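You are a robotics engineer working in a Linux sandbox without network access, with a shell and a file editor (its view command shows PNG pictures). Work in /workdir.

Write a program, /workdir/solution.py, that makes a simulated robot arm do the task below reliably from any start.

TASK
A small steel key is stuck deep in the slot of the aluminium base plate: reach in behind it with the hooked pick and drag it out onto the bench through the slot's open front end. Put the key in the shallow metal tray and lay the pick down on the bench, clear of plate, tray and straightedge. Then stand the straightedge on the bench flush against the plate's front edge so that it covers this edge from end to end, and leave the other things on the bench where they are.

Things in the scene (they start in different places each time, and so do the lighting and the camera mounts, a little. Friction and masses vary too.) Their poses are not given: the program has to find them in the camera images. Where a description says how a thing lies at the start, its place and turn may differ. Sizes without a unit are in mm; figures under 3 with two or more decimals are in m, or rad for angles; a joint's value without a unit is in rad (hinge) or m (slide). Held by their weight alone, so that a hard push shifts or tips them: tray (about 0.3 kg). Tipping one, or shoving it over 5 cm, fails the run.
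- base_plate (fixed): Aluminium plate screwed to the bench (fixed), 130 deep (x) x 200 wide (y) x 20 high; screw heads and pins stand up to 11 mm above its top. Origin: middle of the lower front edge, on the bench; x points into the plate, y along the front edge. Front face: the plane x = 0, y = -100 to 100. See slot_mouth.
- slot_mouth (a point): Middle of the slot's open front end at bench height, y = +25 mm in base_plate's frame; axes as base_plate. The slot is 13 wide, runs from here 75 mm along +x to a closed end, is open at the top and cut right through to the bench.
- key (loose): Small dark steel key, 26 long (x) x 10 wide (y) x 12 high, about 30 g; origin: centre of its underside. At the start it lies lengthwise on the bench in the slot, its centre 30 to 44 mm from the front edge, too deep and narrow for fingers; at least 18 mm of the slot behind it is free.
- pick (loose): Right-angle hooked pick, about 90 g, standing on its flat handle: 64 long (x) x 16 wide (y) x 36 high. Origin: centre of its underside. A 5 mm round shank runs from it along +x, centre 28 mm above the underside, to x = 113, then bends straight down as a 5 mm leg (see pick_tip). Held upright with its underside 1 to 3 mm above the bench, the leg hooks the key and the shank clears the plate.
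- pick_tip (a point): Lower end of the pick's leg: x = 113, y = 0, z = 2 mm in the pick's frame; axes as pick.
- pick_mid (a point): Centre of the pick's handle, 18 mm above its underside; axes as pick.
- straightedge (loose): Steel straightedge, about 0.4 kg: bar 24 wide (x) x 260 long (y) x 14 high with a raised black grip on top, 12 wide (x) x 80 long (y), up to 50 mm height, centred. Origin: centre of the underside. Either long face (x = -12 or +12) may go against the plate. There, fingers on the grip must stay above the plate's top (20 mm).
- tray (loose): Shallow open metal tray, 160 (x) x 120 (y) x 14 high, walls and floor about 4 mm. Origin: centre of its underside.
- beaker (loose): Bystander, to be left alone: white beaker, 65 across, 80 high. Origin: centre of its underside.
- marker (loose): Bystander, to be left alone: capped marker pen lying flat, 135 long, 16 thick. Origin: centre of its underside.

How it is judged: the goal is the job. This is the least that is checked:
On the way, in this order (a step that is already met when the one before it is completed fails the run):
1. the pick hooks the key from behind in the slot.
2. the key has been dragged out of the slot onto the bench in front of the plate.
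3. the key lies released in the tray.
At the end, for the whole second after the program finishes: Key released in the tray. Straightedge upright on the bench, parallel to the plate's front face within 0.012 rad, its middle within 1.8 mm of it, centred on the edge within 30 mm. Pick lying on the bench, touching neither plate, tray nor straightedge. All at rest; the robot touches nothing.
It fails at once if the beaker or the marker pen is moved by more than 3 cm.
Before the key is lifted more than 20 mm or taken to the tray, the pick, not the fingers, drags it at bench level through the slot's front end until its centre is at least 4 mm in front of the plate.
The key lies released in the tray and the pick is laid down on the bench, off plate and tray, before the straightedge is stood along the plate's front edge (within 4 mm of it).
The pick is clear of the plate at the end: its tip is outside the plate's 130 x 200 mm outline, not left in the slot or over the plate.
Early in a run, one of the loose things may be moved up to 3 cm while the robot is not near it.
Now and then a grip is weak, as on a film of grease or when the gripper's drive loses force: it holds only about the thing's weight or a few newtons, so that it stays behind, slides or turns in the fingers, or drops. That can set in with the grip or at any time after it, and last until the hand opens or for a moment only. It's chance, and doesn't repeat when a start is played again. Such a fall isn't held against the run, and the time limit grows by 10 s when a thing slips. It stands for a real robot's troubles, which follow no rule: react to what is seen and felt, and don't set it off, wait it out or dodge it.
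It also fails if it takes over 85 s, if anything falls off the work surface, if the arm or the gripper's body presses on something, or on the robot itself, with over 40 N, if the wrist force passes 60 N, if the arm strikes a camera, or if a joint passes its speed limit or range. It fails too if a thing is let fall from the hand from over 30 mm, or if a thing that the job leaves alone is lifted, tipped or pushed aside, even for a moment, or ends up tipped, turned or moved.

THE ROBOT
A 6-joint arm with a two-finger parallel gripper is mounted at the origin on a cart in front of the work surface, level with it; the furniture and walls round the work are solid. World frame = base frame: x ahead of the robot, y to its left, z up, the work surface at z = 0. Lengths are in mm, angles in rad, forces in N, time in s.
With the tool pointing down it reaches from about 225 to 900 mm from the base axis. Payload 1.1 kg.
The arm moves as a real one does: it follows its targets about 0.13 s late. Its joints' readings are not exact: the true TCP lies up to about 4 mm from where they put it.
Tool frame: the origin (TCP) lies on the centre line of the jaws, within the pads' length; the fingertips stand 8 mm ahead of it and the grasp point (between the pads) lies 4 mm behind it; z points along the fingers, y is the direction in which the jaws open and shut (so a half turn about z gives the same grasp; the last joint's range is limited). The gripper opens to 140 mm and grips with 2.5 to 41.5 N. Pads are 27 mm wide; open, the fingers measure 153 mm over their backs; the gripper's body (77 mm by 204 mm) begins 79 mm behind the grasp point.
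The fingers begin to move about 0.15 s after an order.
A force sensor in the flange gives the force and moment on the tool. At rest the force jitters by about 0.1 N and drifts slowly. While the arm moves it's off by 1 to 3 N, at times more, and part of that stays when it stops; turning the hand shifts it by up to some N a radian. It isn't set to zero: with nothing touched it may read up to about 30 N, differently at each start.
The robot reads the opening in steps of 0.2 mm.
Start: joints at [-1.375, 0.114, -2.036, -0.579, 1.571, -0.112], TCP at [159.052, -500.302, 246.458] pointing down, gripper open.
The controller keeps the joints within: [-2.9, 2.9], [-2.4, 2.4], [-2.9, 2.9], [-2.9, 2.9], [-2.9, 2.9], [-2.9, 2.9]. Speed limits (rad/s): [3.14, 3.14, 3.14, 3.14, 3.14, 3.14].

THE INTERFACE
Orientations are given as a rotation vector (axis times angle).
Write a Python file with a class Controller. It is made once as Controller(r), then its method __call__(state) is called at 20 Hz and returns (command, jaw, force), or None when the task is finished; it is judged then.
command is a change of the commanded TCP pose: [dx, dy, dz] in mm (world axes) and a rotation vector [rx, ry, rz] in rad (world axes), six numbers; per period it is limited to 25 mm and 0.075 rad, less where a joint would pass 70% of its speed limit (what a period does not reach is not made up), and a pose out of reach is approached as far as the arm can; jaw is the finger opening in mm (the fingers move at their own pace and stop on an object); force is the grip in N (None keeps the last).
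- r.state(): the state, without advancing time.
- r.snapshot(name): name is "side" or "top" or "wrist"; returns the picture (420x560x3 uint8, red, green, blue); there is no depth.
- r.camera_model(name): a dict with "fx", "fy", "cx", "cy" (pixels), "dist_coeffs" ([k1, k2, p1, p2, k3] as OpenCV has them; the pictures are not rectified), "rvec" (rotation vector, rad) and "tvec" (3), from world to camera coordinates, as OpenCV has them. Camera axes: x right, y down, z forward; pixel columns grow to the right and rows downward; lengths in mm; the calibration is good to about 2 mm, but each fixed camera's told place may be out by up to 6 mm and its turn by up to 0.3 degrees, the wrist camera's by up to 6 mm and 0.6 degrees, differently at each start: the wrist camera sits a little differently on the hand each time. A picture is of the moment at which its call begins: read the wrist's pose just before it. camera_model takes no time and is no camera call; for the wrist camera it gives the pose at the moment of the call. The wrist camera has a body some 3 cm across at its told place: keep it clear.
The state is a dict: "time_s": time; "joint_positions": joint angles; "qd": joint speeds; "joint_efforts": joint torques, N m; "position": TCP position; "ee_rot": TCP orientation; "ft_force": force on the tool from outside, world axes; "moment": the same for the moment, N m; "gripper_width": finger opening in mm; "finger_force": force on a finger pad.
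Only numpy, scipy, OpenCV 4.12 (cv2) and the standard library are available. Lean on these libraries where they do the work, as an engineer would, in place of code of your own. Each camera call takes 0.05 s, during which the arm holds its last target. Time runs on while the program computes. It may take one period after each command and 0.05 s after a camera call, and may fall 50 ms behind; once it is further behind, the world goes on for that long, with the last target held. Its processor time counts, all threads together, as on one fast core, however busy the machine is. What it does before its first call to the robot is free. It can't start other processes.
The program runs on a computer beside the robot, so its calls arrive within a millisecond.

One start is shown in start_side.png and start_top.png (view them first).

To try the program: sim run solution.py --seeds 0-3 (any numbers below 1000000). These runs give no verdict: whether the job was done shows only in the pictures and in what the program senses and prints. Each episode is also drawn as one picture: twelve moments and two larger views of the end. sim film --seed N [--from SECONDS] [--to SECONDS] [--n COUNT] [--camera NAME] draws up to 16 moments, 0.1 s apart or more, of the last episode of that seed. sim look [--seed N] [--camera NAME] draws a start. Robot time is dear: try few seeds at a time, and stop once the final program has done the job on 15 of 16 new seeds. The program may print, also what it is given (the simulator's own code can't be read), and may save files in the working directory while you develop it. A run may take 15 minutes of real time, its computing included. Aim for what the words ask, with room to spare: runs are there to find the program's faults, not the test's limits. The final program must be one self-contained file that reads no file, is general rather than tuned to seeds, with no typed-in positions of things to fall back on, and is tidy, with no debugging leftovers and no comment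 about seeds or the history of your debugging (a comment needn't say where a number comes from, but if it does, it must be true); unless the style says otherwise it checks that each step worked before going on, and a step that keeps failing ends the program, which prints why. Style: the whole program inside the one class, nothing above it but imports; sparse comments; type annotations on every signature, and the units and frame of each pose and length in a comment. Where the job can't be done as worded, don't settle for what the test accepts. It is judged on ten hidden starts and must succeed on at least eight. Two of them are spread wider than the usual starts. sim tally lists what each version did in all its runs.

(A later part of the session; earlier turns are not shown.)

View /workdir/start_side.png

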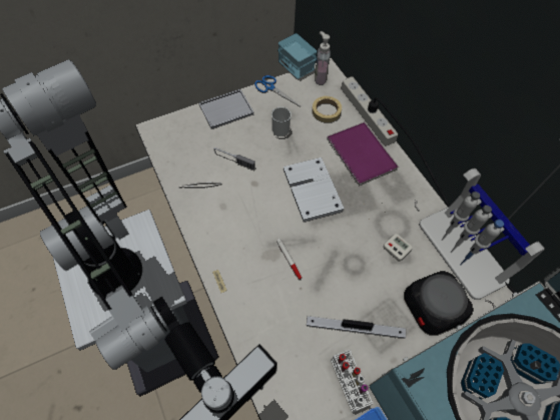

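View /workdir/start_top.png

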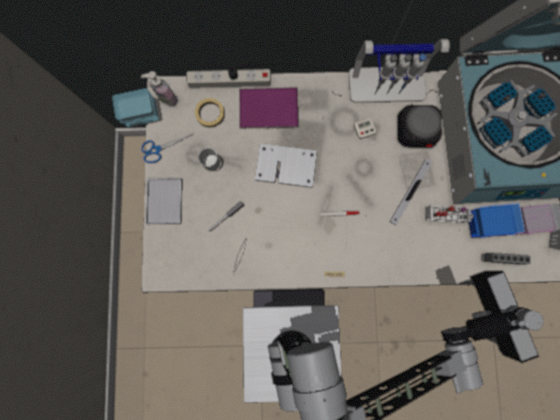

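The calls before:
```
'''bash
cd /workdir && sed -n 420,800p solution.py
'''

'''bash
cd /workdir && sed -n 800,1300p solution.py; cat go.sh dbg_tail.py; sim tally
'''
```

```text
        name = names[0]
        if name in self.confirmed and (yield from self.confirm(name, self.poses[name], 25)):
            return name
        self.confirmed.discard(name)
        for guess in [self.poses[name]] + self.rivals.get(name, []):
            self.jaw = 100.0
            above = self.choose_grasp(name, guess)[0]
            middle = self.compose(guess, self.shapes[name].footprint().mean(0).tolist() + [0])
            offset = np.array([0 if name == "bar" else -50, 13, 0, 0]) + self.rng.uniform(-1, 1, 4) * (8, 15, 0, 0)
            yield from self.travel(self.compose(np.r_[middle[:2], self.bench + 150, above[3]], offset))
            view = self.look()
            if name == "pick" and np.linalg.norm(self.poses["tray"][:2] - guess[:2]) < 220:
                tray, support = self.find(view, "tray", self.poses["tray"], 45)[0]
                if support > 0.45:
                    self.poses["tray"] = tray
            for half, needed in ((45, 0.55), (125, 0.42)):
                found = [(support, kind, pose) for kind in names for pose, support in self.find(view, kind, guess, half)]
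                for support, kind, pose in sorted(found, key=lambda item: -item[0])[:2]:
                    if support > needed and (yield from self.confirm(kind, pose, 6)):
                        return kind
        raise self.Setback(f"cannot find the {name}")

    def confirm(self, name: str, guess: np.ndarray, tolerance: float) -> Generator:
        """Look from just above the grasp; returns whether the thing is within `tolerance` mm of the guess."""
        above, _ = self.choose_grasp(name, guess)
        above[2] = self.bench + self.shapes[name].solids[:, 1, 2].max() + 32
        self.jaw = 70.0
        yield from self.travel(above)
        view = self.look()
        pose, support = max([self.refit(view, name, guess)] + self.find(view, name, guess, tolerance, 0.3),
                            key=lambda item: item[1])
        if support < 0.5 or np.linalg.norm(pose[:2] - guess[:2]) > 1.5 * tolerance:
            return False
        self.poses[name] = pose
        self.confirmed.add(name)
        self.rivals.pop(name, None)
        return True

    def choose_grasp(self, name: str, pose: np.ndarray) -> tuple[np.ndarray, float]:
        """Hand pose for the best grasp of a thing at `pose`, and its thickness between the pads in mm."""
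        heights = self.height_map(2, name, self.pick if name.startswith(("pick", "fallen")) else name)
        options = []
        for x, turn, thickness, tips, handicap in self.GRASPS[name]:
            hand = self.compose(pose, (x, 0, 0, turn))
            hand[3] = self.nearest_yaw(hand, hand[3])
            fingers = np.array([(a, side * (thickness / 2 + b), 0) for a in np.linspace(-14, 14, 8)
                                for b in (2, 6, 10, 14) for side in (-1, 1)])
            blocked = max(0.0, self.under(heights, hand, fingers).max() + 3 - tips - (pose[2] - self.bench))
            blocked = blocked if blocked > 1 else 0.0
            hand[2] = pose[2] + tips + blocked + self.FINGERTIP
            out_of_range = abs(self.wrist_angle(hand)) > self.WRIST_RANGE
            options.append((handicap + 3 * blocked + abs(hand[3] - self.at[3]) + 1000 * out_of_range, hand, thickness))
        return min(options, key=lambda option: option[0])[1:]

    def grasp(self, name: str) -> Generator:
        pose = self.poses[name]
        hand, thickness = self.choose_grasp(name, pose)
        if hand[2] - self.FINGERTIP > pose[2] + self.shapes[name].solids[:, 1, 2].max() - 5:
            raise self.Failure(f"there is no room for the fingers round the {name}")
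        self.jaw = thickness + 13
        yield from self.move(np.r_[hand[:2], self.at[2], hand[3]])
        yield from self.settle(exact=True)
        yield from self.move(hand + (0, 0, 3, 0), speed=120)
        yield from self.wait(3)
        if (yield from self.touch((0, 0, -1), 3, slow_after=0)):
            yield from self.rise(1.5)
        self.jaw, self.force = 0.0, 15.0
        yield from self.wait(7)
        self.force = self.FIRM
        yield from self.wait(4)
        self.held_width = self.state["gripper_width"]
        if abs(self.held_width - thickness) > 3.5:
            raise self.Setback(f"the fingers closed to {self.held_width:.1f} mm on the {name}")
        # The pads have centred and aligned the thing.
        actual = self.pose_of(self.hand())
        x, _, z, yaw = self.relative(actual, pose)
        pose = self.compose(actual, (x, 0, z, np.pi / 2 * round(yaw / (np.pi / 2))))
        view = self.look()
        if name != "key":
            pose, _ = self.refit(view, name, pose, (1, 1, 0.01, 0.005), 4)
        self.held = np.linalg.solve(self.hand(), self.frame(pose))
        self.holding, self.handled = name, True
        self.confirmed.discard(name)
        # The key is hidden by the fingers; only their opening tells of it.
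        self.seat = None if name == "key" else self.seat_in_hand(view, np.zeros(5), 0.2)

    def seat_in_hand(self, view: View, start: np.ndarray, freedom: float) -> tuple[np.ndarray, float]:
        """The held thing's slide in the hand frame (x, y, z in mm, pitch, yaw) and the fit's support."""
        spread = (3 * freedom, 0.05, 7 * freedom, 0.04 * freedom, 0.001)
        return self.fit(view, self.shapes[self.holding], self.slid, start, spread, max(2.5, 16 * freedom))

    def slid(self, slide: np.ndarray) -> np.ndarray:
        """The held thing's frame after a slide between the pads."""
        return self.hand() @ self.rigid(slide[:3], (0, slide[3], slide[4])) @ self.held

    def has_slipped(self, view: View) -> bool:
        """Whether the held thing is gone from its seat, or is clearly better matched some way from it."""
        if self.seat is None:
            return False
        seat, first_support = self.seat
        _, seated = self.seat_in_hand(view, seat, 0.01)
        slide, support = max((self.seat_in_hand(view, seat - (0, 0, drop, 0, 0), 1.0) for drop in (0, 10)),
                             key=lambda item: item[1])
        points = self.shapes[self.holding].footprint()
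        moved = np.c_[points, np.ones(len(points))] @ (self.slid(slide) - self.slid(seat)).T
        worst = max(-moved[:, 2].min(), np.linalg.norm(moved[:, :2], axis=1).max())
        return seated < 0.4 * first_support or (support > seated + 0.1 and worst > 4.5 + self.tries)

    def check_grip(self) -> View:
        """A wrist picture; raises a setback if two in a row show that the held thing has moved in the hand."""
        view = self.look()
        if self.has_slipped(view) and self.has_slipped(self.look()):
            raise self.Setback(f"the {self.holding} has slipped in the fingers")
        return view

    def let_go(self) -> Generator:
        """Set down whatever is in the hand, then open and rise."""
        if self.holding:
            name = self.holding
            try:
                yield from self.settle()
                if self.lift() > 30:
                    yield from self.move(self.at - (0, 0, self.lift() - 25, 0), speed=100)
                    yield from self.wait(3)
                drop = self.lift() + self.bench - self.resting(name, self.held_pose())[2]
                yield from self.touch((0, 0, -1), drop + 3, slow_after=drop - 4, limit=6 if name == "bar" else 4)
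                self.confirmed.add(name)
            except self.Setback as reason:
                print(f"{self.state['time_s']:.1f} s, setting down: {reason}")
        yield from self.release()

    def release(self) -> Generator:
        name = self.holding
        if name:
            self.poses[name] = self.resting(name, self.held_pose())
        self.holding = None
        if self.state["gripper_width"] > 3:
            self.jaw = min(self.state["gripper_width"] + 13, 140.0)
            yield from self.wait(7)
        yield from self.rise(max(0.0, self.bench + (75 if name == "bar" else 58) - self.at[2]))

    def carry(self, goals: list[np.ndarray], least: float = 10.0) -> Generator:
        """Take the held thing to over one of the hand poses `goals`, its underside at least `least` mm up."""
        path, height = self.plan(goals, least)
        yield from self.rise(max(0.0, height - self.lift()))
        yield from self.wait(3)
        self.check_grip()
        # Should it go missing, it lies somewhere along the way.
        self.rivals[self.holding] = [self.resting(self.holding, self.compose(hand, self.pose_of(self.held)))
                                     for hand in path[[20, 10, 0]]]
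        yield from self.move(*[np.r_[p[:2], self.at[2], p[3]] for p in path[1:]], speed=self.CARRY_SPEED,
                             ramp=0.4, watch=self.seat is not None)
        yield from self.settle()
        self.check_grip()

    def held_pose(self) -> np.ndarray:
        return self.pose_of(self.hand() @ self.held)

    def lift(self) -> float:
        """Height asked of the held thing's underside over the bench, mm."""
        return self.at[2] + self.held[2, 3] - self.bench

    def hand_for(self, pose: np.ndarray) -> np.ndarray:
        """Hand pose that puts the held thing at `pose`."""
        hand = self.compose(pose, self.relative(self.pose_of(self.held), np.zeros(4)))
        hand[3] = self.nearest_yaw(hand, hand[3])
        return hand

    def tip_at(self, x: float, y: float, z: float, skew: float = 0.0) -> np.ndarray:
        """Hand pose that puts the pick's leg at x, y and its underside at z; mm, plate frame."""
        return self.hand_for(self.compose(self.on_plate(x, y, z, skew), (-self.TIP_X, 0, 0, 0)))

    def on_plate(self, x: float, y: float, z: float = 0.0, yaw: float = 0.0) -> np.ndarray:
        """World pose of a pose in the plate's frame, mm."""
        return self.compose(self.poses["plate"], (x, y, z, yaw))

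    def in_tray(self, pose: np.ndarray) -> bool:
        x, y = self.relative(self.poses["tray"], pose)[:2]
        return abs(x) < 72 and abs(y) < 52

    def resting(self, name: str, pose: np.ndarray) -> np.ndarray:
        """The pose lowered onto what lies under it."""
        x, y = self.relative(self.poses["plate"], pose)[:2]
        on_plate = 0 < x < 130 and abs(y) < 100 and (abs(y - self.SLOT_Y) > 6.5 or x > 75)
        floor = 0 if name != "key" else 4 if self.in_tray(pose) else 20 if on_plate else 0
        return np.r_[pose[:2], self.bench + floor, pose[3]]

    # ---- Planning ----

    def height_map(self, margin: float, *without: str) -> np.ndarray:
        """Height (mm over the bench) of the known things, each widened by `margin` mm."""
        heights = np.zeros(self.MAP_SIZE, np.uint8)
        boxes = [(high[2], pose, low, high) for name, pose in self.poses.items() if name not in without
                 for low, high in self.shapes[name].solids]
        for top, pose, low, high in sorted(boxes, key=lambda box: box[0]):
            self.draw(heights, pose, low, high, int(np.ceil(top)))
        size = 2 * round(margin / self.MAP_CELL) + 1
        return cv2.dilate(heights, cv2.getStructuringElement(cv2.MORPH_ELLIPSE, (size, size)))

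    def draw(self, grid: np.ndarray, pose: np.ndarray, low: Sequence[float], high: Sequence[float], value: int) -> None:
        """Fill a rectangle (mm, in the frame of `pose`) on a map."""
        corners = np.array([low[:2], (high[0], low[1]), high[:2], (low[0], high[1])], float)
        cv2.fillConvexPoly(grid, self.cells(pose, corners)[:, ::-1].astype(np.int32), value)

    def cells(self, poses: np.ndarray, points: np.ndarray) -> np.ndarray:
        """Map cells of points (mm, in the frame of each of `poses`)."""
        c, s = np.cos(poses[..., 3:]), np.sin(poses[..., 3:])
        world = np.stack([poses[..., :1] + c * points[:, 0] - s * points[:, 1],
                          poses[..., 1:2] + s * points[:, 0] + c * points[:, 1]], -1)
        return np.clip(np.rint((world - self.MAP_CORNER) / self.MAP_CELL).astype(int), 0, np.subtract(self.MAP_SIZE, 1))

    def under(self, grid: np.ndarray, poses: np.ndarray, points: np.ndarray) -> np.ndarray:
        cells = self.cells(poses, points)
        return grid[cells[..., 0], cells[..., 1]].astype(float)

    def distances(self, occupied: np.ndarray) -> np.ndarray:
        return cv2.distanceTransform((occupied == 0).astype(np.uint8), cv2.DIST_L2, 3) * self.MAP_CELL

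    def held_footprint(self) -> np.ndarray:
        """The held thing's footprint: x, y in the hand frame, z over its own underside; mm."""
        points = self.shapes[self.holding].footprint()
        return np.c_[points @ self.held[:2, :3].T + self.held[:2, 3], points[:, 2]]

    def plan(self, goals: list[np.ndarray], least: float) -> tuple[np.ndarray, float]:
        """A short, low path (hand poses) that keeps off the bystanders, and the height it needs in mm."""
        points = self.held_footprint()
        heights = self.height_map(22, self.holding)
        heights = np.maximum(heights, 8 * (self.distances(self.clutter) < 14).astype(np.uint8))
        bystanders = self.distances(self.height_map(0, *(set(self.poses) - {"marker", "beaker"})))
        t = np.linspace(0, 1, 30)[:, None]
        ends = np.repeat(goals, 400 // len(goals), 0)
        bends = self.rng.normal(size=(2, len(ends), 1, 4)) * (110, 110, 0, 0.8) * self.rng.random((len(ends), 1, 1))
        bends[:, ::400 // len(goals)] = 0
        paths = self.at + t * (ends - self.at)[:, None] + 3 * t * (1 - t) * ((1 - t) * bends[0] + t * bends[1])
        below = self.under(heights, paths, points)
        needed = np.maximum(((below + 7 - points[:, 2]) * (below > 0)).max((1, 2)), least)
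        steps = np.diff(paths, axis=1)
        seconds = np.maximum(np.linalg.norm(steps[..., :2], axis=2) / self.CARRY_SPEED, np.abs(steps[..., 3]) / 1.3).sum(1)
        closeness = np.clip(1 - self.under(bystanders, paths, points).min(2) / 60, 0, 1).mean(1)
        unsafe = ((np.abs(self.wrist_angle(paths)) > self.WRIST_RANGE + 0.04) | (paths[..., 0] < 270)
                  | (np.linalg.norm(paths[..., :2], axis=2) > 800)).sum(1)
        over_things = (self.under(self.height_map(6, self.holding), paths, points) > 0).any(2).mean(1)
        near_clutter = np.clip(1 - self.under(self.distances(self.outlying_clutter()), paths, points) / 35, 0, 1)
        best = np.argmin(seconds + 0.08 * needed + 8 * closeness + 3 * over_things + 10 * unsafe
                         + 0.3 * (near_clutter ** 2).sum((1, 2)))
        return paths[best], float(needed[best])

    def outlying_clutter(self) -> np.ndarray:
        """Map of the clutter outside the hull of the known things, which may be tall."""
        outlying = self.clutter.astype(np.uint8)
        cv2.fillConvexPoly(outlying, cv2.convexHull(cv2.findNonZero(self.height_map(0))), 0)
        return outlying

    def room_map(self) -> np.ndarray:
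        """Distance (mm) from everything the pick must lie clear of, the straightedge's place included."""
        occupied = self.height_map(0, self.pick)
        self.draw(occupied, self.poses["plate"], (-55, -135), (130, 135), 1)
        if "key" in self.poses:
            self.draw(occupied, self.poses["key"], (-25, -30), (25, 30), 1)
        return self.distances(occupied)

    def pick_room(self, pose: np.ndarray) -> float:
        """Free space round the pick at `pose`, mm."""
        return self.under(self.room_map(), pose, self.shapes[self.pick].footprint()).min() - 8

    def free_places(self, turns: Sequence[float], graspable: bool = False) -> list[np.ndarray]:
        """Nearby hand poses, turned by one of `turns`, at which the held pick would lie clear of everything."""
        span = np.arange(-240, 241, 16.0)
        moves = np.stack(np.meshgrid(span, span, [0.0], turns), -1).reshape(-1, 4)
        hands, points = self.at + moves, self.held_footprint()
        route = np.zeros(self.MAP_SIZE, np.uint8)
        for pose in np.linspace(self.poses["bar"], self.on_plate(-40, 0), 12):
            self.draw(route, pose, (-70, -130), (70, 130), 1)
        cost = np.linalg.norm(moves[:, :2], axis=1) / self.CARRY_SPEED + np.abs(moves[:, 3]) / 2
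        cost += 0.3 * np.maximum(0, 45 - self.under(self.room_map(), hands, points).min(1))
        cost += 0.1 * np.maximum(0, 30 - self.under(self.distances(self.clutter), hands, points).min(1))
        cost += self.under(route, hands, points).max(1)
        cost += 100 * (self.cells(hands, points)[..., 0].min(1) * self.MAP_CELL + self.MAP_CORNER[0] < 290)
        cost += 100 * ((np.abs(self.wrist_angle(hands)) > self.WRIST_RANGE) | (np.abs(hands[:, 1]) > 430)
                       | (hands[:, 0] > 680))
        if graspable:
            cost += 100 * (np.abs(self.wrap(self.wrist_angle(hands) + np.pi)) > self.WRIST_RANGE - 0.2)
        return list(hands[np.argsort(cost)[:2]])

    @staticmethod
    def wrist_angle(poses: np.ndarray) -> np.ndarray:
        """The last joint's angle at hand poses; the wrist sits 60 mm to the side of the arm's plane."""
        radius = np.maximum(np.hypot(poses[..., 0], poses[..., 1]), 100)
        return np.arctan2(poses[..., 1], poses[..., 0]) - np.arcsin(60 / radius) - poses[..., 3]

    def nearest_yaw(self, pose: np.ndarray, yaw: float, period: float = 2 * np.pi) -> float:
        """The equivalent of `yaw` that the wrist can reach at `pose` with the least turn."""
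        options = self.wrap(yaw, period) + period * np.arange(-2, 3)
        excess = np.maximum(0, np.abs(self.wrist_angle(np.r_[pose[:3], 0]) - options) - self.WRIST_RANGE)
        return float(options[np.argmin(1000 * excess + np.abs(options - self.at[3]))])

    # ---- Motion ----

    def tick(self, shift: Sequence[float] = (0, 0, 0), turn: Sequence[float] = (0, 0, 0)) -> Generator:
        """One period, changing the command by `shift` (mm) and `turn` in world axes."""
        yield [*map(float, shift), *map(float, turn)], float(self.jaw), self.force
        if self.holding and self.state["gripper_width"] < self.held_width - 4:
            name, self.holding = self.holding, None
            self.poses[name] = self.resting(name, self.held_pose())
            self.confirmed.discard(name)
            raise self.Setback(f"the {name} has dropped from the fingers")

    def step(self, change: np.ndarray) -> Generator:
        self.at = self.at + change
        yield from self.tick(change[:3], (0, 0, change[3]))

    def wait(self, periods: int) -> Generator:
        for _ in range(periods):
            yield from self.tick()

    def move(self, *poses: np.ndarray, speed: float = 420.0, ramp: float = 0.3, watch: bool = False) -> Generator:
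        """Move through poses at up to `speed` mm/s, reached in `ramp` s; `watch` checks the grip on the way."""
        path = np.array([self.at, *poses])
        legs = np.diff(path, axis=0)
        seconds = np.max([np.linalg.norm(legs[:, :3], axis=1) / speed, np.abs(legs[:, 3]) / 1.4,
                          np.abs(np.diff(self.wrist_angle(path))) / 1.8], axis=0)
        clock = np.r_[0, np.cumsum(seconds + 1e-9)]
        if clock[-1] < 1e-4:
            return
        blend = min(ramp, np.sqrt(clock[-1] * ramp))
        times = np.linspace(0, clock[-1], int(np.ceil(max(clock[-1], blend) / self.PERIOD)) + 1)
        window = np.ones(max(1, round(blend / self.PERIOD)))
        changes = np.stack([np.convolve(np.diff(np.interp(times, clock, axis)), window / len(window))
                            for axis in path.T], 1)
        unloaded = self.hand_force()
        for count, change in enumerate(changes, 1):
            yield from self.step(change)
            if watch and count % 8 == 0:
                self.check_grip()
            if np.linalg.norm(self.hand_force() - unloaded) > 22:
                yield from self.step(np.r_[self.state["position"] - self.at[:3], 0])
                yield from self.wait(4)
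                raise self.Setback("the hand is blocked")

    def rise(self, height: float) -> Generator:
        yield from self.move(self.at + (0, 0, height, 0), speed=180, ramp=0.25)

    def travel(self, goal: np.ndarray) -> Generator:
        """Take the empty hand to a pose, over whatever is in the way, and come to rest."""
        fingers = np.array([(0, y, 0) for y in np.linspace(-60, 60, 7)])
        below = self.under(self.height_map(24), np.linspace(self.at, goal, 40), fingers).max()
        clear = self.bench + below + self.FINGERTIP + 12
        if self.at[2] < clear:
            yield from self.rise(clear - self.at[2])
        over = [np.r_[goal[:2], clear + 20, goal[3]]] if goal[2] < clear else []
        yield from self.move(*over, goal)
        yield from self.settle()
        for _ in range(10):
            if abs(self.state["gripper_width"] - self.jaw) > 1.5:
                yield from self.wait(1)

    def settle(self, exact: bool = False) -> Generator:
        """Wait for rest; if `exact`, take out what the arm falls short of its command."""
        yield from self.wait(3)
        for _ in range(8):
            if np.abs(self.state["qd"]).max() > 0.012:
                yield from self.wait(1)
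        if exact:
            wanted, actual = self.frame(self.at), self.hand()
            turn = Rotation.from_matrix(wanted[:3, :3] @ actual[:3, :3].T).as_rotvec()
            for _ in range(2):
                yield from self.tick((wanted - actual)[:3, 3] / 2, turn / 2)
            yield from self.wait(3)

    def touch(self, direction: Sequence[float], distance: float, slow_after: float, limit: float = 4.0) -> Generator:
        """Feel along a world direction for up to `distance` mm; returns whether `limit` N was met, and eases off."""
        direction = np.array(direction, float)
        unloaded = self.state["ft_force"] @ direction
        sag = (self.state["position"] - self.at[:3]) @ direction
        gone, idle = 0.0, 0
        while idle < 3:
            change = min(0.9 if gone < slow_after else 0.4, distance - gone)
            gone += change
            idle += change < 1e-6
            yield from self.step(np.r_[change * direction, 0])
            if unloaded - self.state["ft_force"] @ direction > limit:
```

```text
            if unloaded - self.state["ft_force"] @ direction > limit:
                back = (self.state["position"] - self.at[:3]) @ direction - sag
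                yield from self.step(np.r_[min(back, 0.0) * direction, 0])
                yield from self.wait(2)
                return True
        return False

    def hand(self) -> np.ndarray:
        """The hand frame as the arm reads it."""
        return self.rigid(self.state["position"], self.state["ee_rot"]) @ np.diag([1.0, -1.0, -1.0, 1.0])

    def hand_force(self) -> np.ndarray:
        return self.state["ft_force"] @ self.hand()[:3, :3]

    # ---- Vision ----

    def survey(self) -> None:
        """Rough poses of all things from the top camera, and a map of whatever else shows there."""
        view = self.look_fixed("top")
        (x0, x1), (y0, y1) = self.WORK_AREA
        centre, half = np.array([(x0 + x1) / 2, (y0 + y1) / 2, 0, 0]), ((x1 - x0) / 2, (y1 - y0) / 2)
        self.find_marker(view)
        # All other things sought are grey.
        colours = self.balanced(view)
        view.free[cv2.dilate(colours.max(2) / colours.min(2), np.ones((3, 3))) > 1.35] = 0
        side = self.look_fixed("side")
        if "marker" in self.poses:
            view.hide(self.shapes["marker"].rows[:, :3], self.frame(self.poses["marker"]), 2)
        for name in ("plate", "bar", "tray", "beaker", "pick"):
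            found = self.find_handles(view) if name == "pick" else self.find(view, name, centre, half, coarse=True)[:6]
            if not found:
                raise self.Failure(f"the top camera does not see the {name}")
            if name in ("beaker", "pick"):
                # Shadows and stains that look like these from above do not from the side.
                found.sort(key=lambda item: -item[1] * self.find(side, name, item[0], 12, 0.1, coarse=True)[0][1])
            self.poses[name], self.top_scores[name] = found[0]
            self.rivals[name] = [pose for pose, score in found[1:3]
                                 if score > 0.2 * found[0][1] and abs(pose[1]) < 450 and pose[0] < 700]
            view.hide(self.shapes[name].rows[:, :3], self.frame(found[0][0]), 2)
        self.clutter = self.edge_map(view) & (self.height_map(24) == 0)

    def map_pixels(self, view: View) -> np.ndarray:
        xs, ys = (corner + self.MAP_CELL * np.arange(size) for corner, size in zip(self.MAP_CORNER, self.MAP_SIZE))
        return view.grid(xs, ys, self.bench)

    def edge_map(self, view: View) -> np.ndarray:
        """Map of where a picture shows sharp edges."""
        flat = view.sample(cv2.GaussianBlur(np.log(view.image.mean(2) + 15), (0, 0), 0.8), self.map_pixels(view))
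        return np.hypot(cv2.Sobel(flat, -1, 1, 0), cv2.Sobel(flat, -1, 0, 1)) / 8 > 0.015

    def balanced(self, view: View) -> np.ndarray:
        """The top picture's colours as shares of the bench's."""
        xs, ys = (np.linspace(*limits, 40) for limits in self.WORK_AREA)
        bench = np.median(view.sample(view.image, view.grid(xs, ys, 0)), (0, 1))
        return (cv2.GaussianBlur(view.image, (0, 0), 0.7) + 15) / (bench + 15)

    def find_handles(self, view: View) -> list[tuple[np.ndarray, float]]:
        """Scored poses of the pick on dark patches that have lighter bench all round them."""
        xs, ys = (np.arange(*limits, 3.0) for limits in self.WORK_AREA)
        pixels = view.grid(xs, ys, 25)
        grey = np.log(view.sample(view.image.mean(2), pixels) + 15)
        disc = [cv2.getStructuringElement(cv2.MORPH_ELLIPSE, (size, size)) for size in (3, 19)]
        dark = cv2.morphologyEx(grey, cv2.MORPH_BLACKHAT, disc[1]) * view.sample(view.free, pixels)
        dark = cv2.GaussianBlur(cv2.morphologyEx(dark, cv2.MORPH_OPEN, disc[0]), (0, 0), 4)
        peaks = np.argwhere(dark == cv2.dilate(dark, disc[1]))
        colours, patches = self.balanced(view), []
        for i, j in peaks[np.argsort(-dark[tuple(peaks.T)])[:20]]:
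            place = np.array([xs[i], ys[j], 0, 0])
            patches.append((place, min(dark[i, j], 0.2) * self.openness(view, colours, place)))
        found = [(*self.find(view, "pick", place, 20, coarse=True)[0], score)
                 for place, score in sorted(patches, key=lambda item: -item[1])[:6]]
        return [(pose, match * score) for pose, match, score in found]

    def openness(self, view: View, colours: np.ndarray, pose: np.ndarray) -> float:
        """How much the ground round a place looks like bare bench, 0 to 1."""
        ring = np.array([[(r * np.cos(a), r * np.sin(a), 0) for a in np.arange(24) * np.pi / 12] for r in (45, 55, 65)])
        light = view.sample(colours, view.project(ring, self.frame(pose))).min(2)
        return float(np.clip((light - 0.55) / 0.3, 0, 1).mean() ** 2)

    def find_marker(self, view: View) -> None:
        """The marker is the best match of its shape on a red patch."""
        (x0, x1), (y0, y1) = self.WORK_AREA
        xs, ys = np.arange(x0, x1, 3.0), np.arange(y0, y1, 3.0)
        colours = self.balanced(view)
        red, green, blue = cv2.split(view.sample(colours, view.grid(xs, ys, 8)))
        _, _, stats, centres = cv2.connectedComponentsWithStats((red > 1.3 * np.maximum(green, blue)).astype(np.uint8))
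        found = [self.find(view, "marker", np.array([x0 + 3 * i, y0 + 3 * j, self.bench, 0]), 8, coarse=True)[0]
                 for (j, i), area in zip(centres[1:], stats[1:, cv2.CC_STAT_AREA]) if 35 < area < 200]
        if found:
            pose, score = max(((pose, score * self.openness(view, colours, pose)) for pose, score in found),
                              key=lambda item: item[1])
            if score > 0.75 * self.top_scores.setdefault("marker", score):
                self.poses["marker"] = pose

    def refresh(self, *names: str) -> None:
        """Follow things that may have been shifted, if the top camera sees them past the arm."""
        view = self.look_fixed("top")
        for name in names:
            if name == "marker":
                self.find_marker(view)
            else:
                pose, score = self.find(view, name, self.poses[name], 40, 0.4, coarse=True)[0]
                if score > 0.8 * self.top_scores[name] and np.linalg.norm(pose[:2] - self.poses[name][:2]) > 6:
                    self.poses[name] = pose
        # Edges that have gone were shadows, unless the arm now hides them.
        arm = [(x + dx, y + dy, z) for x, y, top in ((0, 0, 650), (*self.at[:2], 400))
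               for dx in (-120, 120) for dy in (-120, 120) for z in (0, top)]
        view.hide(np.array(arm), np.eye(4))
        self.clutter &= (self.distances(self.edge_map(view)) < 10) | (view.sample(view.free, self.map_pixels(view)) < 1)

    def look_fixed(self, name: str) -> View:
        model = self.robot.camera_model(name)
        camera = self.told_camera(model)
        camera[:3, 3] += self.top_shift
        return self.View(self.robot.snapshot(name), model, camera)

    def look(self) -> View:
        """A wrist picture with the gripper masked out."""
        self.state = self.robot.state()
        view = self.View(self.robot.snapshot("wrist"), self.robot.camera_model("wrist"), self.hand() @ self.mount)
        inner = self.state["gripper_width"] / 2
        for side in (-1, 1):
            finger = np.array([(x, side * (inner + y), z) for x in (-14.5, 14.5)
                               for y, z in ((-1, -4.5), (7.5, -4.5), (-1, 100), (18, 100))])
            view.hide(finger, self.hand())
        rail = np.array([(x, y, 96) for x in (-10, 18) for y in np.linspace(-80, 80, 9)])
        view.hide(rail, self.hand())
        return view

    def calibrate_wrist(self) -> None:
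        """Find how the camera sits on the hand from the outline of the finger pads."""
        self.state = self.robot.state()
        model = self.robot.camera_model("wrist")
        told = np.linalg.solve(self.hand(), self.told_camera(model))
        view = self.View(self.robot.snapshot("wrist"), model, told)
        pads = self.Shape(0, 3, 0)
        for side in (-1, 1):
            inner = side * (self.state["gripper_width"] / 2 - 0.1)
            outer, facing, tip, root = inner + 3 * side, (0, -side, 0), -3.4, 50.1
            pads.edge(np.r_[-12, inner, tip], np.r_[12, inner, tip], facing, (0, 0, -1))
            pads.edge(np.r_[-12, inner, tip], np.r_[-12, inner, root], facing, (-1, 0, 0))
            pads.edge(np.r_[12, outer, tip], np.r_[12, outer, root], (0, side, 0), (1, 0, 0))
            pads.edge(np.r_[-12, outer, root], np.r_[12, outer, root], (0, side, 0), (0, 0, 1))
            pads.edge(np.r_[-12, inner, root], np.r_[-12, outer, root], (-1, 0, 0), (0, 0, 1))

        def mount(v: np.ndarray) -> np.ndarray:
            return self.rigid(v[:3], (0, 0, 0)) @ told @ self.rigid((0, 0, 0), v[3:])

        def place(v: np.ndarray) -> np.ndarray:
            return told @ np.linalg.inv(mount(v))

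        fits = []
        for _ in range(4):
            rough, _ = self.fit(view, pads, place, np.zeros(6), (4, 4, 4, 1e-5, 1e-5, 1e-5), 26)
            fits.append(self.fit(view, pads, place, rough, (4, 4, 4, 0.006, 0.006, 0.006), 6))
        values, support = max(fits, key=lambda item: item[1])
        if support < 0.7:
            raise self.Setback("the wrist camera does not see the finger pads")
        self.mount = mount(values)

    def find(self, view: View, name: str, near: np.ndarray, half: float | tuple[float, float],
             turn: float = np.pi, coarse: bool = False) -> list[tuple[np.ndarray, float]]:
        """Distinct poses of a thing within `half` mm (world x, y) and `turn` of a pose, with scores, best first."""
        shape = self.shapes[name]
        cell = 4.0 if coarse else 1.5 if shape.compact else 2.5
        pitch = min(0.25, 1.6 * cell / np.linalg.norm(shape.rows[:, :2], axis=1).max())
        turn = min(turn, shape.period / 2)
        yaws = near[3] + np.arange(-turn, turn + 1e-6, pitch)
        # Tiles keep the parallax within each small.
        half = np.broadcast_to(half, 2).astype(float)
        tiles = np.ceil(half / max(45, 0.2 * view.camera[2, 3] * coarse)).astype(int)
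        starts = []
        for index in np.ndindex(*tiles):
            centre = near[:2] + half * ((2 * np.array(index) + 1) / tiles - 1)
            starts += self.search(view, shape, np.r_[centre, near[2]], half / tiles, cell, yaws)
        found = []
        for start, match in sorted(starts, key=lambda item: -item[1])[:10 + 2 * tiles.prod()]:
            start = self.resting(name, start) if name == "key" else start
            pose, support = self.refit(view, name, start, (3, 3, 0.01, 0.04), 3 if coarse else 7)
            found.append((pose, support * match if coarse else support))
        distinct = []
        for pose, score in sorted(found, key=lambda item: -item[1]):
            if all(np.linalg.norm(pose[:2] - other[:2]) > (70 if coarse else 6) for other, _ in distinct):
                distinct.append((pose, score))
        return distinct

    def search(self, view: View, shape: Shape, centre: np.ndarray, half: np.ndarray, cell: float,
               yaws: np.ndarray) -> list[tuple[np.ndarray, float]]:
        """Slide a shape's edges over the rectified picture round `centre` (mm, world); the best poses and matches."""
        eye, level = view.camera[:3, 3], shape.level + centre[2]
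        margin = int(np.linalg.norm(shape.rows[:, :2], axis=1).max() * 1.2 / cell) + 10
        nx, ny = (half / cell).astype(int) + 1
        xs, ys = (c + cell * np.arange(-n - margin, n + margin + 1) for c, n in zip(centre, (nx, ny)))
        pixels = view.grid(xs, ys, level)
        blur = 0.4 * cell * view.focal[0] / (eye[2] - level)
        flat = np.log(view.sample(cv2.GaussianBlur(view.image, (0, 0), blur), pixels) + 15)
        free = cv2.erode(view.sample(view.free, pixels), np.ones((3, 3))) > 0.99
        gx, gy = (cv2.Sobel(flat, -1, dx, dy, scale=1 / 8) for dx, dy in ((0, 1), (1, 0)))
        power = (gx ** 2 + gy ** 2).mean(2)
        gain = free / np.sqrt((power + 0.03 ** 2) * (power + 1e-9))
        straight, diagonal = (gx ** 2 - gy ** 2).mean(2) * gain, 2 * (gx * gy).mean(2) * gain
        gx, gy = gx.mean(2), gy.mean(2)
        responses = {}
        for k, angle in enumerate(np.arange(24) * np.pi / 12):
            match = cv2.addWeighted(straight, np.cos(2 * angle), diagonal, np.sin(2 * angle), 0)
            rising = cv2.addWeighted(gx, np.cos(angle), gy, np.sin(angle), 0) > 0
            responses[k, False], responses[k, True] = match, np.where(rising, match, -0.3 * np.abs(match))

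        best = np.full((2 * nx + 1, 2 * ny + 1), -1.0, np.float32)
        best_yaw = np.zeros(best.shape)
        for yaw in yaws:
            frame = self.frame(np.r_[centre, yaw])
            points, tangents, dark, weight = shape.seen_from(view.eye(frame))
            rays = np.stack([points, points + 0.1 * tangents]) @ frame[:3, :3].T + frame[:3, 3] - eye
            ends = (eye + rays * (level - eye[2]) / rays[..., 2:])[..., :2]
            along = ends[1] - ends[0]
            facing = np.rint(np.arctan2(-along[:, 0], along[:, 1]) * 12 / np.pi).astype(int) % 24
            offsets = np.clip(np.rint((ends[0] - centre[:2]) / cell).astype(int) + margin, 0, 2 * margin)
            score = np.zeros_like(best)
            for (i, j), k, d, w in zip(offsets.tolist(), facing.tolist(), dark.tolist(), (weight / weight.sum()).tolist()):
                cv2.scaleAdd(responses[k, d][i:i + 2 * nx + 1, j:j + 2 * ny + 1], w, score, score)
            best_yaw[score > best] = yaw
            best = np.maximum(best, score)
        peaks = np.argwhere(best == cv2.dilate(best, np.ones((5, 5))))
        peaks = peaks[np.argsort(-best[tuple(peaks.T)])[:5]]
        return [(np.array([xs[i + margin], ys[j + margin], centre[2], best_yaw[i, j]]), float(best[i, j]))
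                for i, j in peaks]

    def refit(self, view: View, name: str, pose: np.ndarray, spread: Sequence[float] = (2, 2, 0.01, 0.02),
              reach: float = 7) -> tuple[np.ndarray, float]:
        return self.fit(view, self.shapes[name], self.frame, pose, spread, reach)

    def fit(self, view: View, shape: Shape, place: Callable[[np.ndarray], np.ndarray], start: np.ndarray,
            spread: Sequence[float], reach: float) -> tuple[np.ndarray, float]:
        """Fit the frame `place(values)` of a shape to edges within `reach` pixels; also the share of edges found."""
        values, spread = np.array(start, float), np.array(spread, float)
        for width in (reach, 2.5, 1.5):
            frame = place(values)
            points, tangents, dark, weight = shape.seen_from(view.eye(frame))
            pixels = view.project(points, frame)
            free = view.sample(view.free, pixels[None])[0] > 0.99
            share = weight[free].sum() / weight.sum()
            if share < 0.25:
                return values, 0.0
            points, tangents, dark, weight, pixels = (a[free] for a in (points, tangents, dark, weight, pixels))
            along = view.project(points + 0.1 * tangents, frame) - pixels
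            along /= np.linalg.norm(along, axis=1, keepdims=True) + 1e-9
            out = np.c_[-along[:, 1], along[:, 0]]
            slope = np.stack([((view.project(points, place(values + 0.01 * d)) - pixels) * out).sum(1) * 100
                              for d in np.diag(spread)], 1)
            offsets, peaks, strength = self.edge_profiles(view, pixels, along, dark, width)

            index, change = np.arange(len(points)), np.zeros(len(values))
            if width > 2.5:
                scale = min(1.0, 0.5 * width / np.sqrt((slope ** 2).sum(1).mean()))
                for blur in np.maximum(width / np.array([4, 7, 12]), 0.7):
                    bell = np.exp(-0.5 * ((offsets[:, None] - offsets) / blur) ** 2)
                    near = (strength[:, None] * bell).max(2)
                    trials = np.vstack([change, change + scale * self.rng.normal(size=(400, len(values)))])
                    columns = np.clip(np.rint(2 * (trials @ slope.T - offsets[0])), 0, len(offsets) - 1).astype(int)
                    change = trials[np.argmax(near[index, columns] @ weight)]
                    scale *= 0.4
            for window in (1.5, 1.0, 0.7) if width > 1.5 else (0.7, 0.7):
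                pull = strength * np.exp(-0.5 * ((peaks - (slope @ change)[:, None]) / window) ** 2)
                nearest = pull.argmax(1)
                trust = weight * pull[index, nearest]
                change = np.linalg.solve(slope.T * trust @ slope + np.eye(len(values)),
                                         slope.T * trust @ peaks[index, nearest] - (values - start) / spread)
            values = values + change * spread
        support = trust.sum() / weight.sum()
        if shape.compact:
            sides = [tangents @ axis > 0.7 for axis in ((1, 0, 0), (-1, 0, 0), (0, 1, 0), (0, -1, 0))]
            support = (support + min(trust[side].sum() / (weight[side].sum() + 1e-9) for side in sides)) / 2
        return values, float(support * share ** 0.3)

    @staticmethod
    def edge_profiles(view: View, pixels: np.ndarray, along: np.ndarray, dark: np.ndarray,
                      width: float) -> tuple[np.ndarray, np.ndarray, np.ndarray]:
        """Across each edge point: the offsets sampled, the exact offsets of edges (pixels), and their strength."""
        offsets = np.arange(-2 * round(width) - 6, 2 * round(width) + 7) / 2
        line = pixels[:, None] + offsets[:, None] * np.c_[-along[:, 1], along[:, 0]][:, None]
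        colour = sum(view.sample(view.image, line + k * along[:, None]) for k in (-1, 0, 1)) / 3
        change = (colour[:, 2:] - colour[:, :-2]) / (colour.mean((1, 2), keepdims=True) + 15)
        contrast = np.where(dark[:, None], np.maximum(change.mean(2), 0), np.sqrt((change ** 2).mean(2)))
        contrast *= view.sample(view.free, line[:, 1:-1]) > 0.99
        ahead, behind = np.roll(contrast, -1, 1), np.roll(contrast, 1, 1)
        crest = (contrast > behind) & (contrast >= ahead)
        crest[:, [0, -1]] = False
        peaks = offsets[1:-1] + crest * 0.25 * (ahead - behind) / np.maximum(2 * contrast - ahead - behind, 1e-9)
        return offsets[1:-1], peaks, crest * contrast ** 2 / (contrast ** 2 + 0.03 ** 2)

    def build_shapes(self) -> dict[str, Shape]:
        """The things' models; mm, each in its own frame. The marker's origin is under its cap."""
        plate = self.Shape(20, 10, 2 * np.pi)
        plate.prism([(0, -100), (130, -100), (130, 100), (0, 100), (0, 31.5), (75, 31.5), (75, 18.5), (0, 18.5)], 0, 20)
        for low, high in (((0, -100), (130, 18.5)), ((0, 31.5), (130, 100)), ((75, 0), (130, 50))):
            plate.solid((*low, 0), (*high, 20))
        for side in (-1, 1):
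            plate.solid((110, 55 * side - 3, 20), (116, 55 * side + 3, 31))
            for x in (18, 113):
                plate.spot((x, 85 * side, 23), 6.5, 8, 1.0)
                plate.spot((x, 85 * side, 23), 3.0, 6, 1.0)

        pick = self.Shape(30, 5, 2 * np.pi)
        pick.box((-32, -8, 0), (32, 8, 36), 3, True)
        pick.box((37, -2.5, 25.5), (115.5, 2.5, 30.5), 2.49, False, 0.7)
        pick.box((110.5, -2.5, 2), (115.5, 2.5, 28), 2.49, False, 0.5)
        for angle in np.linspace(-0.8, 0.8, 5):
            c, s = np.cos(angle), np.sin(angle)
            bend, across = np.r_[113, 0, 28], 0.1 * np.r_[-s, c, 0]
            pick.edge(bend - across, bend + across, (0, 0, 1), (c, s, -1), 2.5, False, 1.3)
            for x in (32, 40):  # the ferrule's two rims
                rim, across = np.r_[x, 5 * s, 28 + 5 * c], 0.1 * np.r_[0, c, -s]
                pick.edge(rim - across, rim + across, (0, 0, 1), (0, 0, 1), 0, False, 1.5 if x == 32 else 0.8)
        shapes = {"plate": plate, "pick": pick}
        for name, side in (("fallen left", 1), ("fallen right", -1)):
            shapes[name] = fallen = self.Shape(12, 5, 2 * np.pi)
            fallen.box((-32, -18, 0), (32, 18, 16), 3.5, True)
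            fallen.box((38, 10 * side - 2.5, 5.5), (115.5, 10 * side + 2.5, 10.5), 2.49, False, 0.7)
            fallen.box((110.5, -3 * side - 13, 5.5), (115.5, -3 * side + 13, 10.5), 2.49, False, 0.7)

        shapes["bar"] = bar = self.Shape(25, 10, np.pi)
        bar.box((-12, -130, 0), (12, 130, 14))
        bar.box((-6, -40, 11), (6, 40, 50), 3, True, 2)
        for side in (-1, 1):
            bar.spot((0, 115 * side, 14.3), 4, 8, 1.5)
            for a, b in (((-4, 40, 14.3), (4, 40, 14.3)), ((6, -36, 14.3), (6, 36, 14.3))):
                out = (0, side, 0) if a[1] == b[1] else (side, 0, 0)
                bar.edge(np.multiply(a, (side, side, 1)), np.multiply(b, (side, side, 1)), out, (0, 0, -1), weight=2)

        shapes["tray"] = tray = self.Shape(14, 10, np.pi)
        tray.prism([(-80, -60), (80, -60), (80, 60), (-80, 60)], 0, 14)
        tray.prism([(-76, -56), (-76, 56), (76, 56), (76, -56)], 4, 14)
        tray.solid((-80, -60, 0), (80, 60, 4))
        for low, high in (((-80, -60), (-76, 60)), ((76, -60), (80, 60)), ((-80, -60), (80, -56)), ((-80, 56), (80, 60))):
            tray.solid((*low, 0), (*high, 14))

        shapes["key"] = key = self.Shape(10, 2.5, np.pi, compact=True)
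        key.box((-13, -5, 0), (13, 5, 12), 1, True)

        shapes["beaker"] = beaker = self.Shape(60, 10, 0)
        beaker.prism([(32.5 * np.cos(a), 32.5 * np.sin(a)) for a in np.arange(20) * np.pi / 10], 0, 80)
        for x, y in ((31, 9), (22.5, 22.5), (9, 31)):
            beaker.solid((-x, -y, 0), (x, y, 80))

        shapes["marker"] = marker = self.Shape(8, 6, 2 * np.pi)
        marker.box((-111, -7, 1), (-22, 7, 15), 6.99, False, 0.7)
        marker.box((-24, -8, 0), (24, 8, 16), 2, True)
        return shapes

    # ---- Geometry ----

    @staticmethod
    def frame(pose: Sequence[float]) -> np.ndarray:
        x, y, z, yaw = pose
        c, s = np.cos(yaw), np.sin(yaw)
        return np.array([[c, -s, 0, x], [s, c, 0, y], [0, 0, 1, z], [0, 0, 0, 1]])

    @staticmethod
    def pose_of(frame: np.ndarray) -> np.ndarray:
        return np.r_[frame[:3, 3], np.arctan2(frame[1, 0], frame[0, 0])]

    @staticmethod
    def rigid(shift: Sequence[float], turn: Sequence[float]) -> np.ndarray:
        """Frame from a shift in mm and a rotation vector."""
        frame = np.eye(4)
        frame[:3, :3], frame[:3, 3] = Rotation.from_rotvec(np.array(turn, float)).as_matrix(), shift
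        return frame

    def told_camera(self, model: dict) -> np.ndarray:
        return np.linalg.inv(self.rigid(model["tvec"], model["rvec"]))

    def compose(self, base: np.ndarray, local: Sequence[float]) -> np.ndarray:
        """World pose of a pose given in the frame of `base`."""
        return np.r_[(self.frame(base) @ np.r_[local[:3], 1])[:3], base[3] + local[3]]

    def relative(self, base: np.ndarray, pose: np.ndarray) -> np.ndarray:
        """A world pose in the frame of `base`."""
        return self.pose_of(np.linalg.solve(self.frame(base), self.frame(pose)))

    @staticmethod
    def wrap(angle: np.ndarray | float, period: float = 2 * np.pi) -> np.ndarray | float:
        return (angle + period / 2) % period - period / 2
#!/bin/bash
cd /workdir; cat solution.py dbg_tail.py $2 > dbg.py; sim run dbg.py --seeds $1 | tee d/out.txt
awk '/^seed [0-9]+:/{s=$2; sub(":","",s)} /^ *ID /{print s,$2}' d/out.txt | while read s i; do mv d/run_$i.pkl d/r$s.pkl; mv d/ev_$i.txt d/r$s.txt; done

import pickle,time,os
_B=Controller
class Controller(_B):
    def __init__(s,r):
        s.shots=[];s.log=[];s.ev=[]; super().__init__(r); s.id='%d'%(abs(r.camera_model('top')['tvec'].sum())*1000)
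    def P(s,*a): s.ev.append(f"{s.state['time_s']:5.1f} "+' '.join(str(np.round(x,3).tolist()) if isinstance(x,(np.ndarray,float,np.floating)) else str(x) for x in a))
    def dump(s):
        pickle.dump((s.shots,s.log,s.ev),open(f'/workdir/d/run_{s.id}.pkl','wb')); print('ID',s.id)
    def __call__(s,st):
        s.log.append((st,s.at.copy(),s.holding,s.jaw))
        try: c=super().__call__(st)
        except Exception:
            s.dump(); raise
        if st['time_s']>83: c=None
        if c is None: s.dump()
        elif len(s.log)%20==0: open(f'/workdir/d/ev_{s.id}.txt','w').write('\n'.join(s.ev))
        if c is None: open(f'/workdir/d/ev_{s.id}.txt','w').write('\n'.join(s.ev))
        return c
    def keep(s,v,k):
        v.n=len(s.shots); s.shots.append(dict(k=k,t=s.state['time_s'],im=v.image.astype(np.uint8),cam=v.camera,free=v.free>0,marks=[],hand=s.hand(),held=s.held.copy(),w=s.state['gripper_width'],st=s.state,holding=s.holding,f=v.focal,c=v.centre,k1=v.k1)); return v
    def look(s): return s.keep(super().look(),'w')
    def look_fixed(s,n): return s.keep(super().look_fixed(n),'t')
    inf=False
    def find(s,v,name,*a,**k):
        s.inf=True; r=super().find(v,name,*a,**k); s.inf=False
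        s.P('find',v.n,name,r[0][0],r[0][1],'/',r[1][1] if len(r)>1 else 0); s.shots[v.n]['marks'].append((name,s.frame(r[0][0]),r[0][1])); return r
    def fit(s,v,shape,place,start,spread,reach):
        r=super().fit(v,shape,place,start,spread,reach)
        if not s.inf:
            name=[n for n,x in s.shapes.items() if x is shape]
            if name: s.shots[v.n]['marks'].append((name[0],place(r[0]),r[1])); s.P('fit',v.n,name[0],r[0],r[1])
            elif reach==6: s.P('cal',r[0],r[1])
        return r
    def touch(s,d,dist,slow_after,limit=4.):
        a=s.state['position'].copy(); r=yield from super().touch(d,dist,slow_after,limit)
        s.P('touch',s.holding,r,'moved',float((s.state['position']-a)@np.array(d)),'lift',float(s.lift()) if s.holding else '', 'z',float(s.state['position'][2])); return r
    def plan(s,g,l):
        r=super().plan(g,l); s.P('plan',s.holding,r[0][0],r[0][15],r[0][-1],r[1]); return r
    def grasp(s,n):
        yield from super().grasp(n); s.P('held',n,s.pose_of(s.held),s.held_width,s.state['finger_force'])
    def has_slipped(s,v):
        s.ls=[]; s.inf=True; r=super().has_slipped(v); s.inf=False
        if s.seat is not None: b=max(s.ls[1:],key=lambda a:a[1]); s.P('   seat',v.n,r,b[0]-s.seat[0],'first',s.seat[1],'seated',s.ls[0][1],'gain',b[1]-s.ls[0][1]); s.shots[v.n]['marks'].append((s.holding,s.slid(b[0]),b[1]))
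        return r
    ls=[]
    def seat_in_hand(s,v,st,f):
        r=super().seat_in_hand(v,st,f); s.ls.append(r); return r
version 1, probe.py: 1 runs, on seeds 0; peak wrist force 2 N, highest fall 0 mm, largest shift of a thing to be left alone 0 mm
version 2, probe2.py: 3 runs, on seeds 8,20,24; peak wrist force 20 N, highest fall 0 mm, largest shift of a thing to be left alone 0 mm
version 3, probe2.py: 2 runs, on seeds 8,20; peak wrist force 2 N, highest fall 0 mm, largest shift of a thing to be left alone 0 mm
version 4, dbg.py: 1 runs, on seeds 0; peak wrist force 13 N, highest fall 0 mm, largest shift of a thing to be left alone 0 mm
version 5, dbg.py: 2 runs, on seeds 12,77; peak wrist force 14 N, highest fall 0 mm, largest shift of a thing to be left alone 0 mm
version 6, dbg.py: 1 runs, on seeds 49; peak wrist force 1 N, highest fall 0 mm, largest shift of a thing to be left alone 0 mm
version 7, dbg.py: 1 runs, on seeds 49; peak wrist force 20 N, highest fall 2 mm, largest shift of a thing to be left alone 0 mm
version 8, dbg.py: 1 runs, on seeds 49; peak wrist force 13 N, highest fall 0 mm, largest shift of a thing to be left alone 0 mm
version 9, dbg.py: 1 runs, on seeds 49; peak wrist force 16 N, highest fall 2 mm, largest shift of a thing to be left alone 0 mm
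version 10, dbg.py: 1 runs, on seeds 9; peak wrist force 14 N, highest fall 11 mm, largest shift of a thing to be left alone 0 mm
version 11, dbg.py: 1 runs, on seeds 20; peak wrist force 29 N, highest fall 0 mm, largest shift of a thing to be left alone 0 mm
The program as it stands hasn't run.
```

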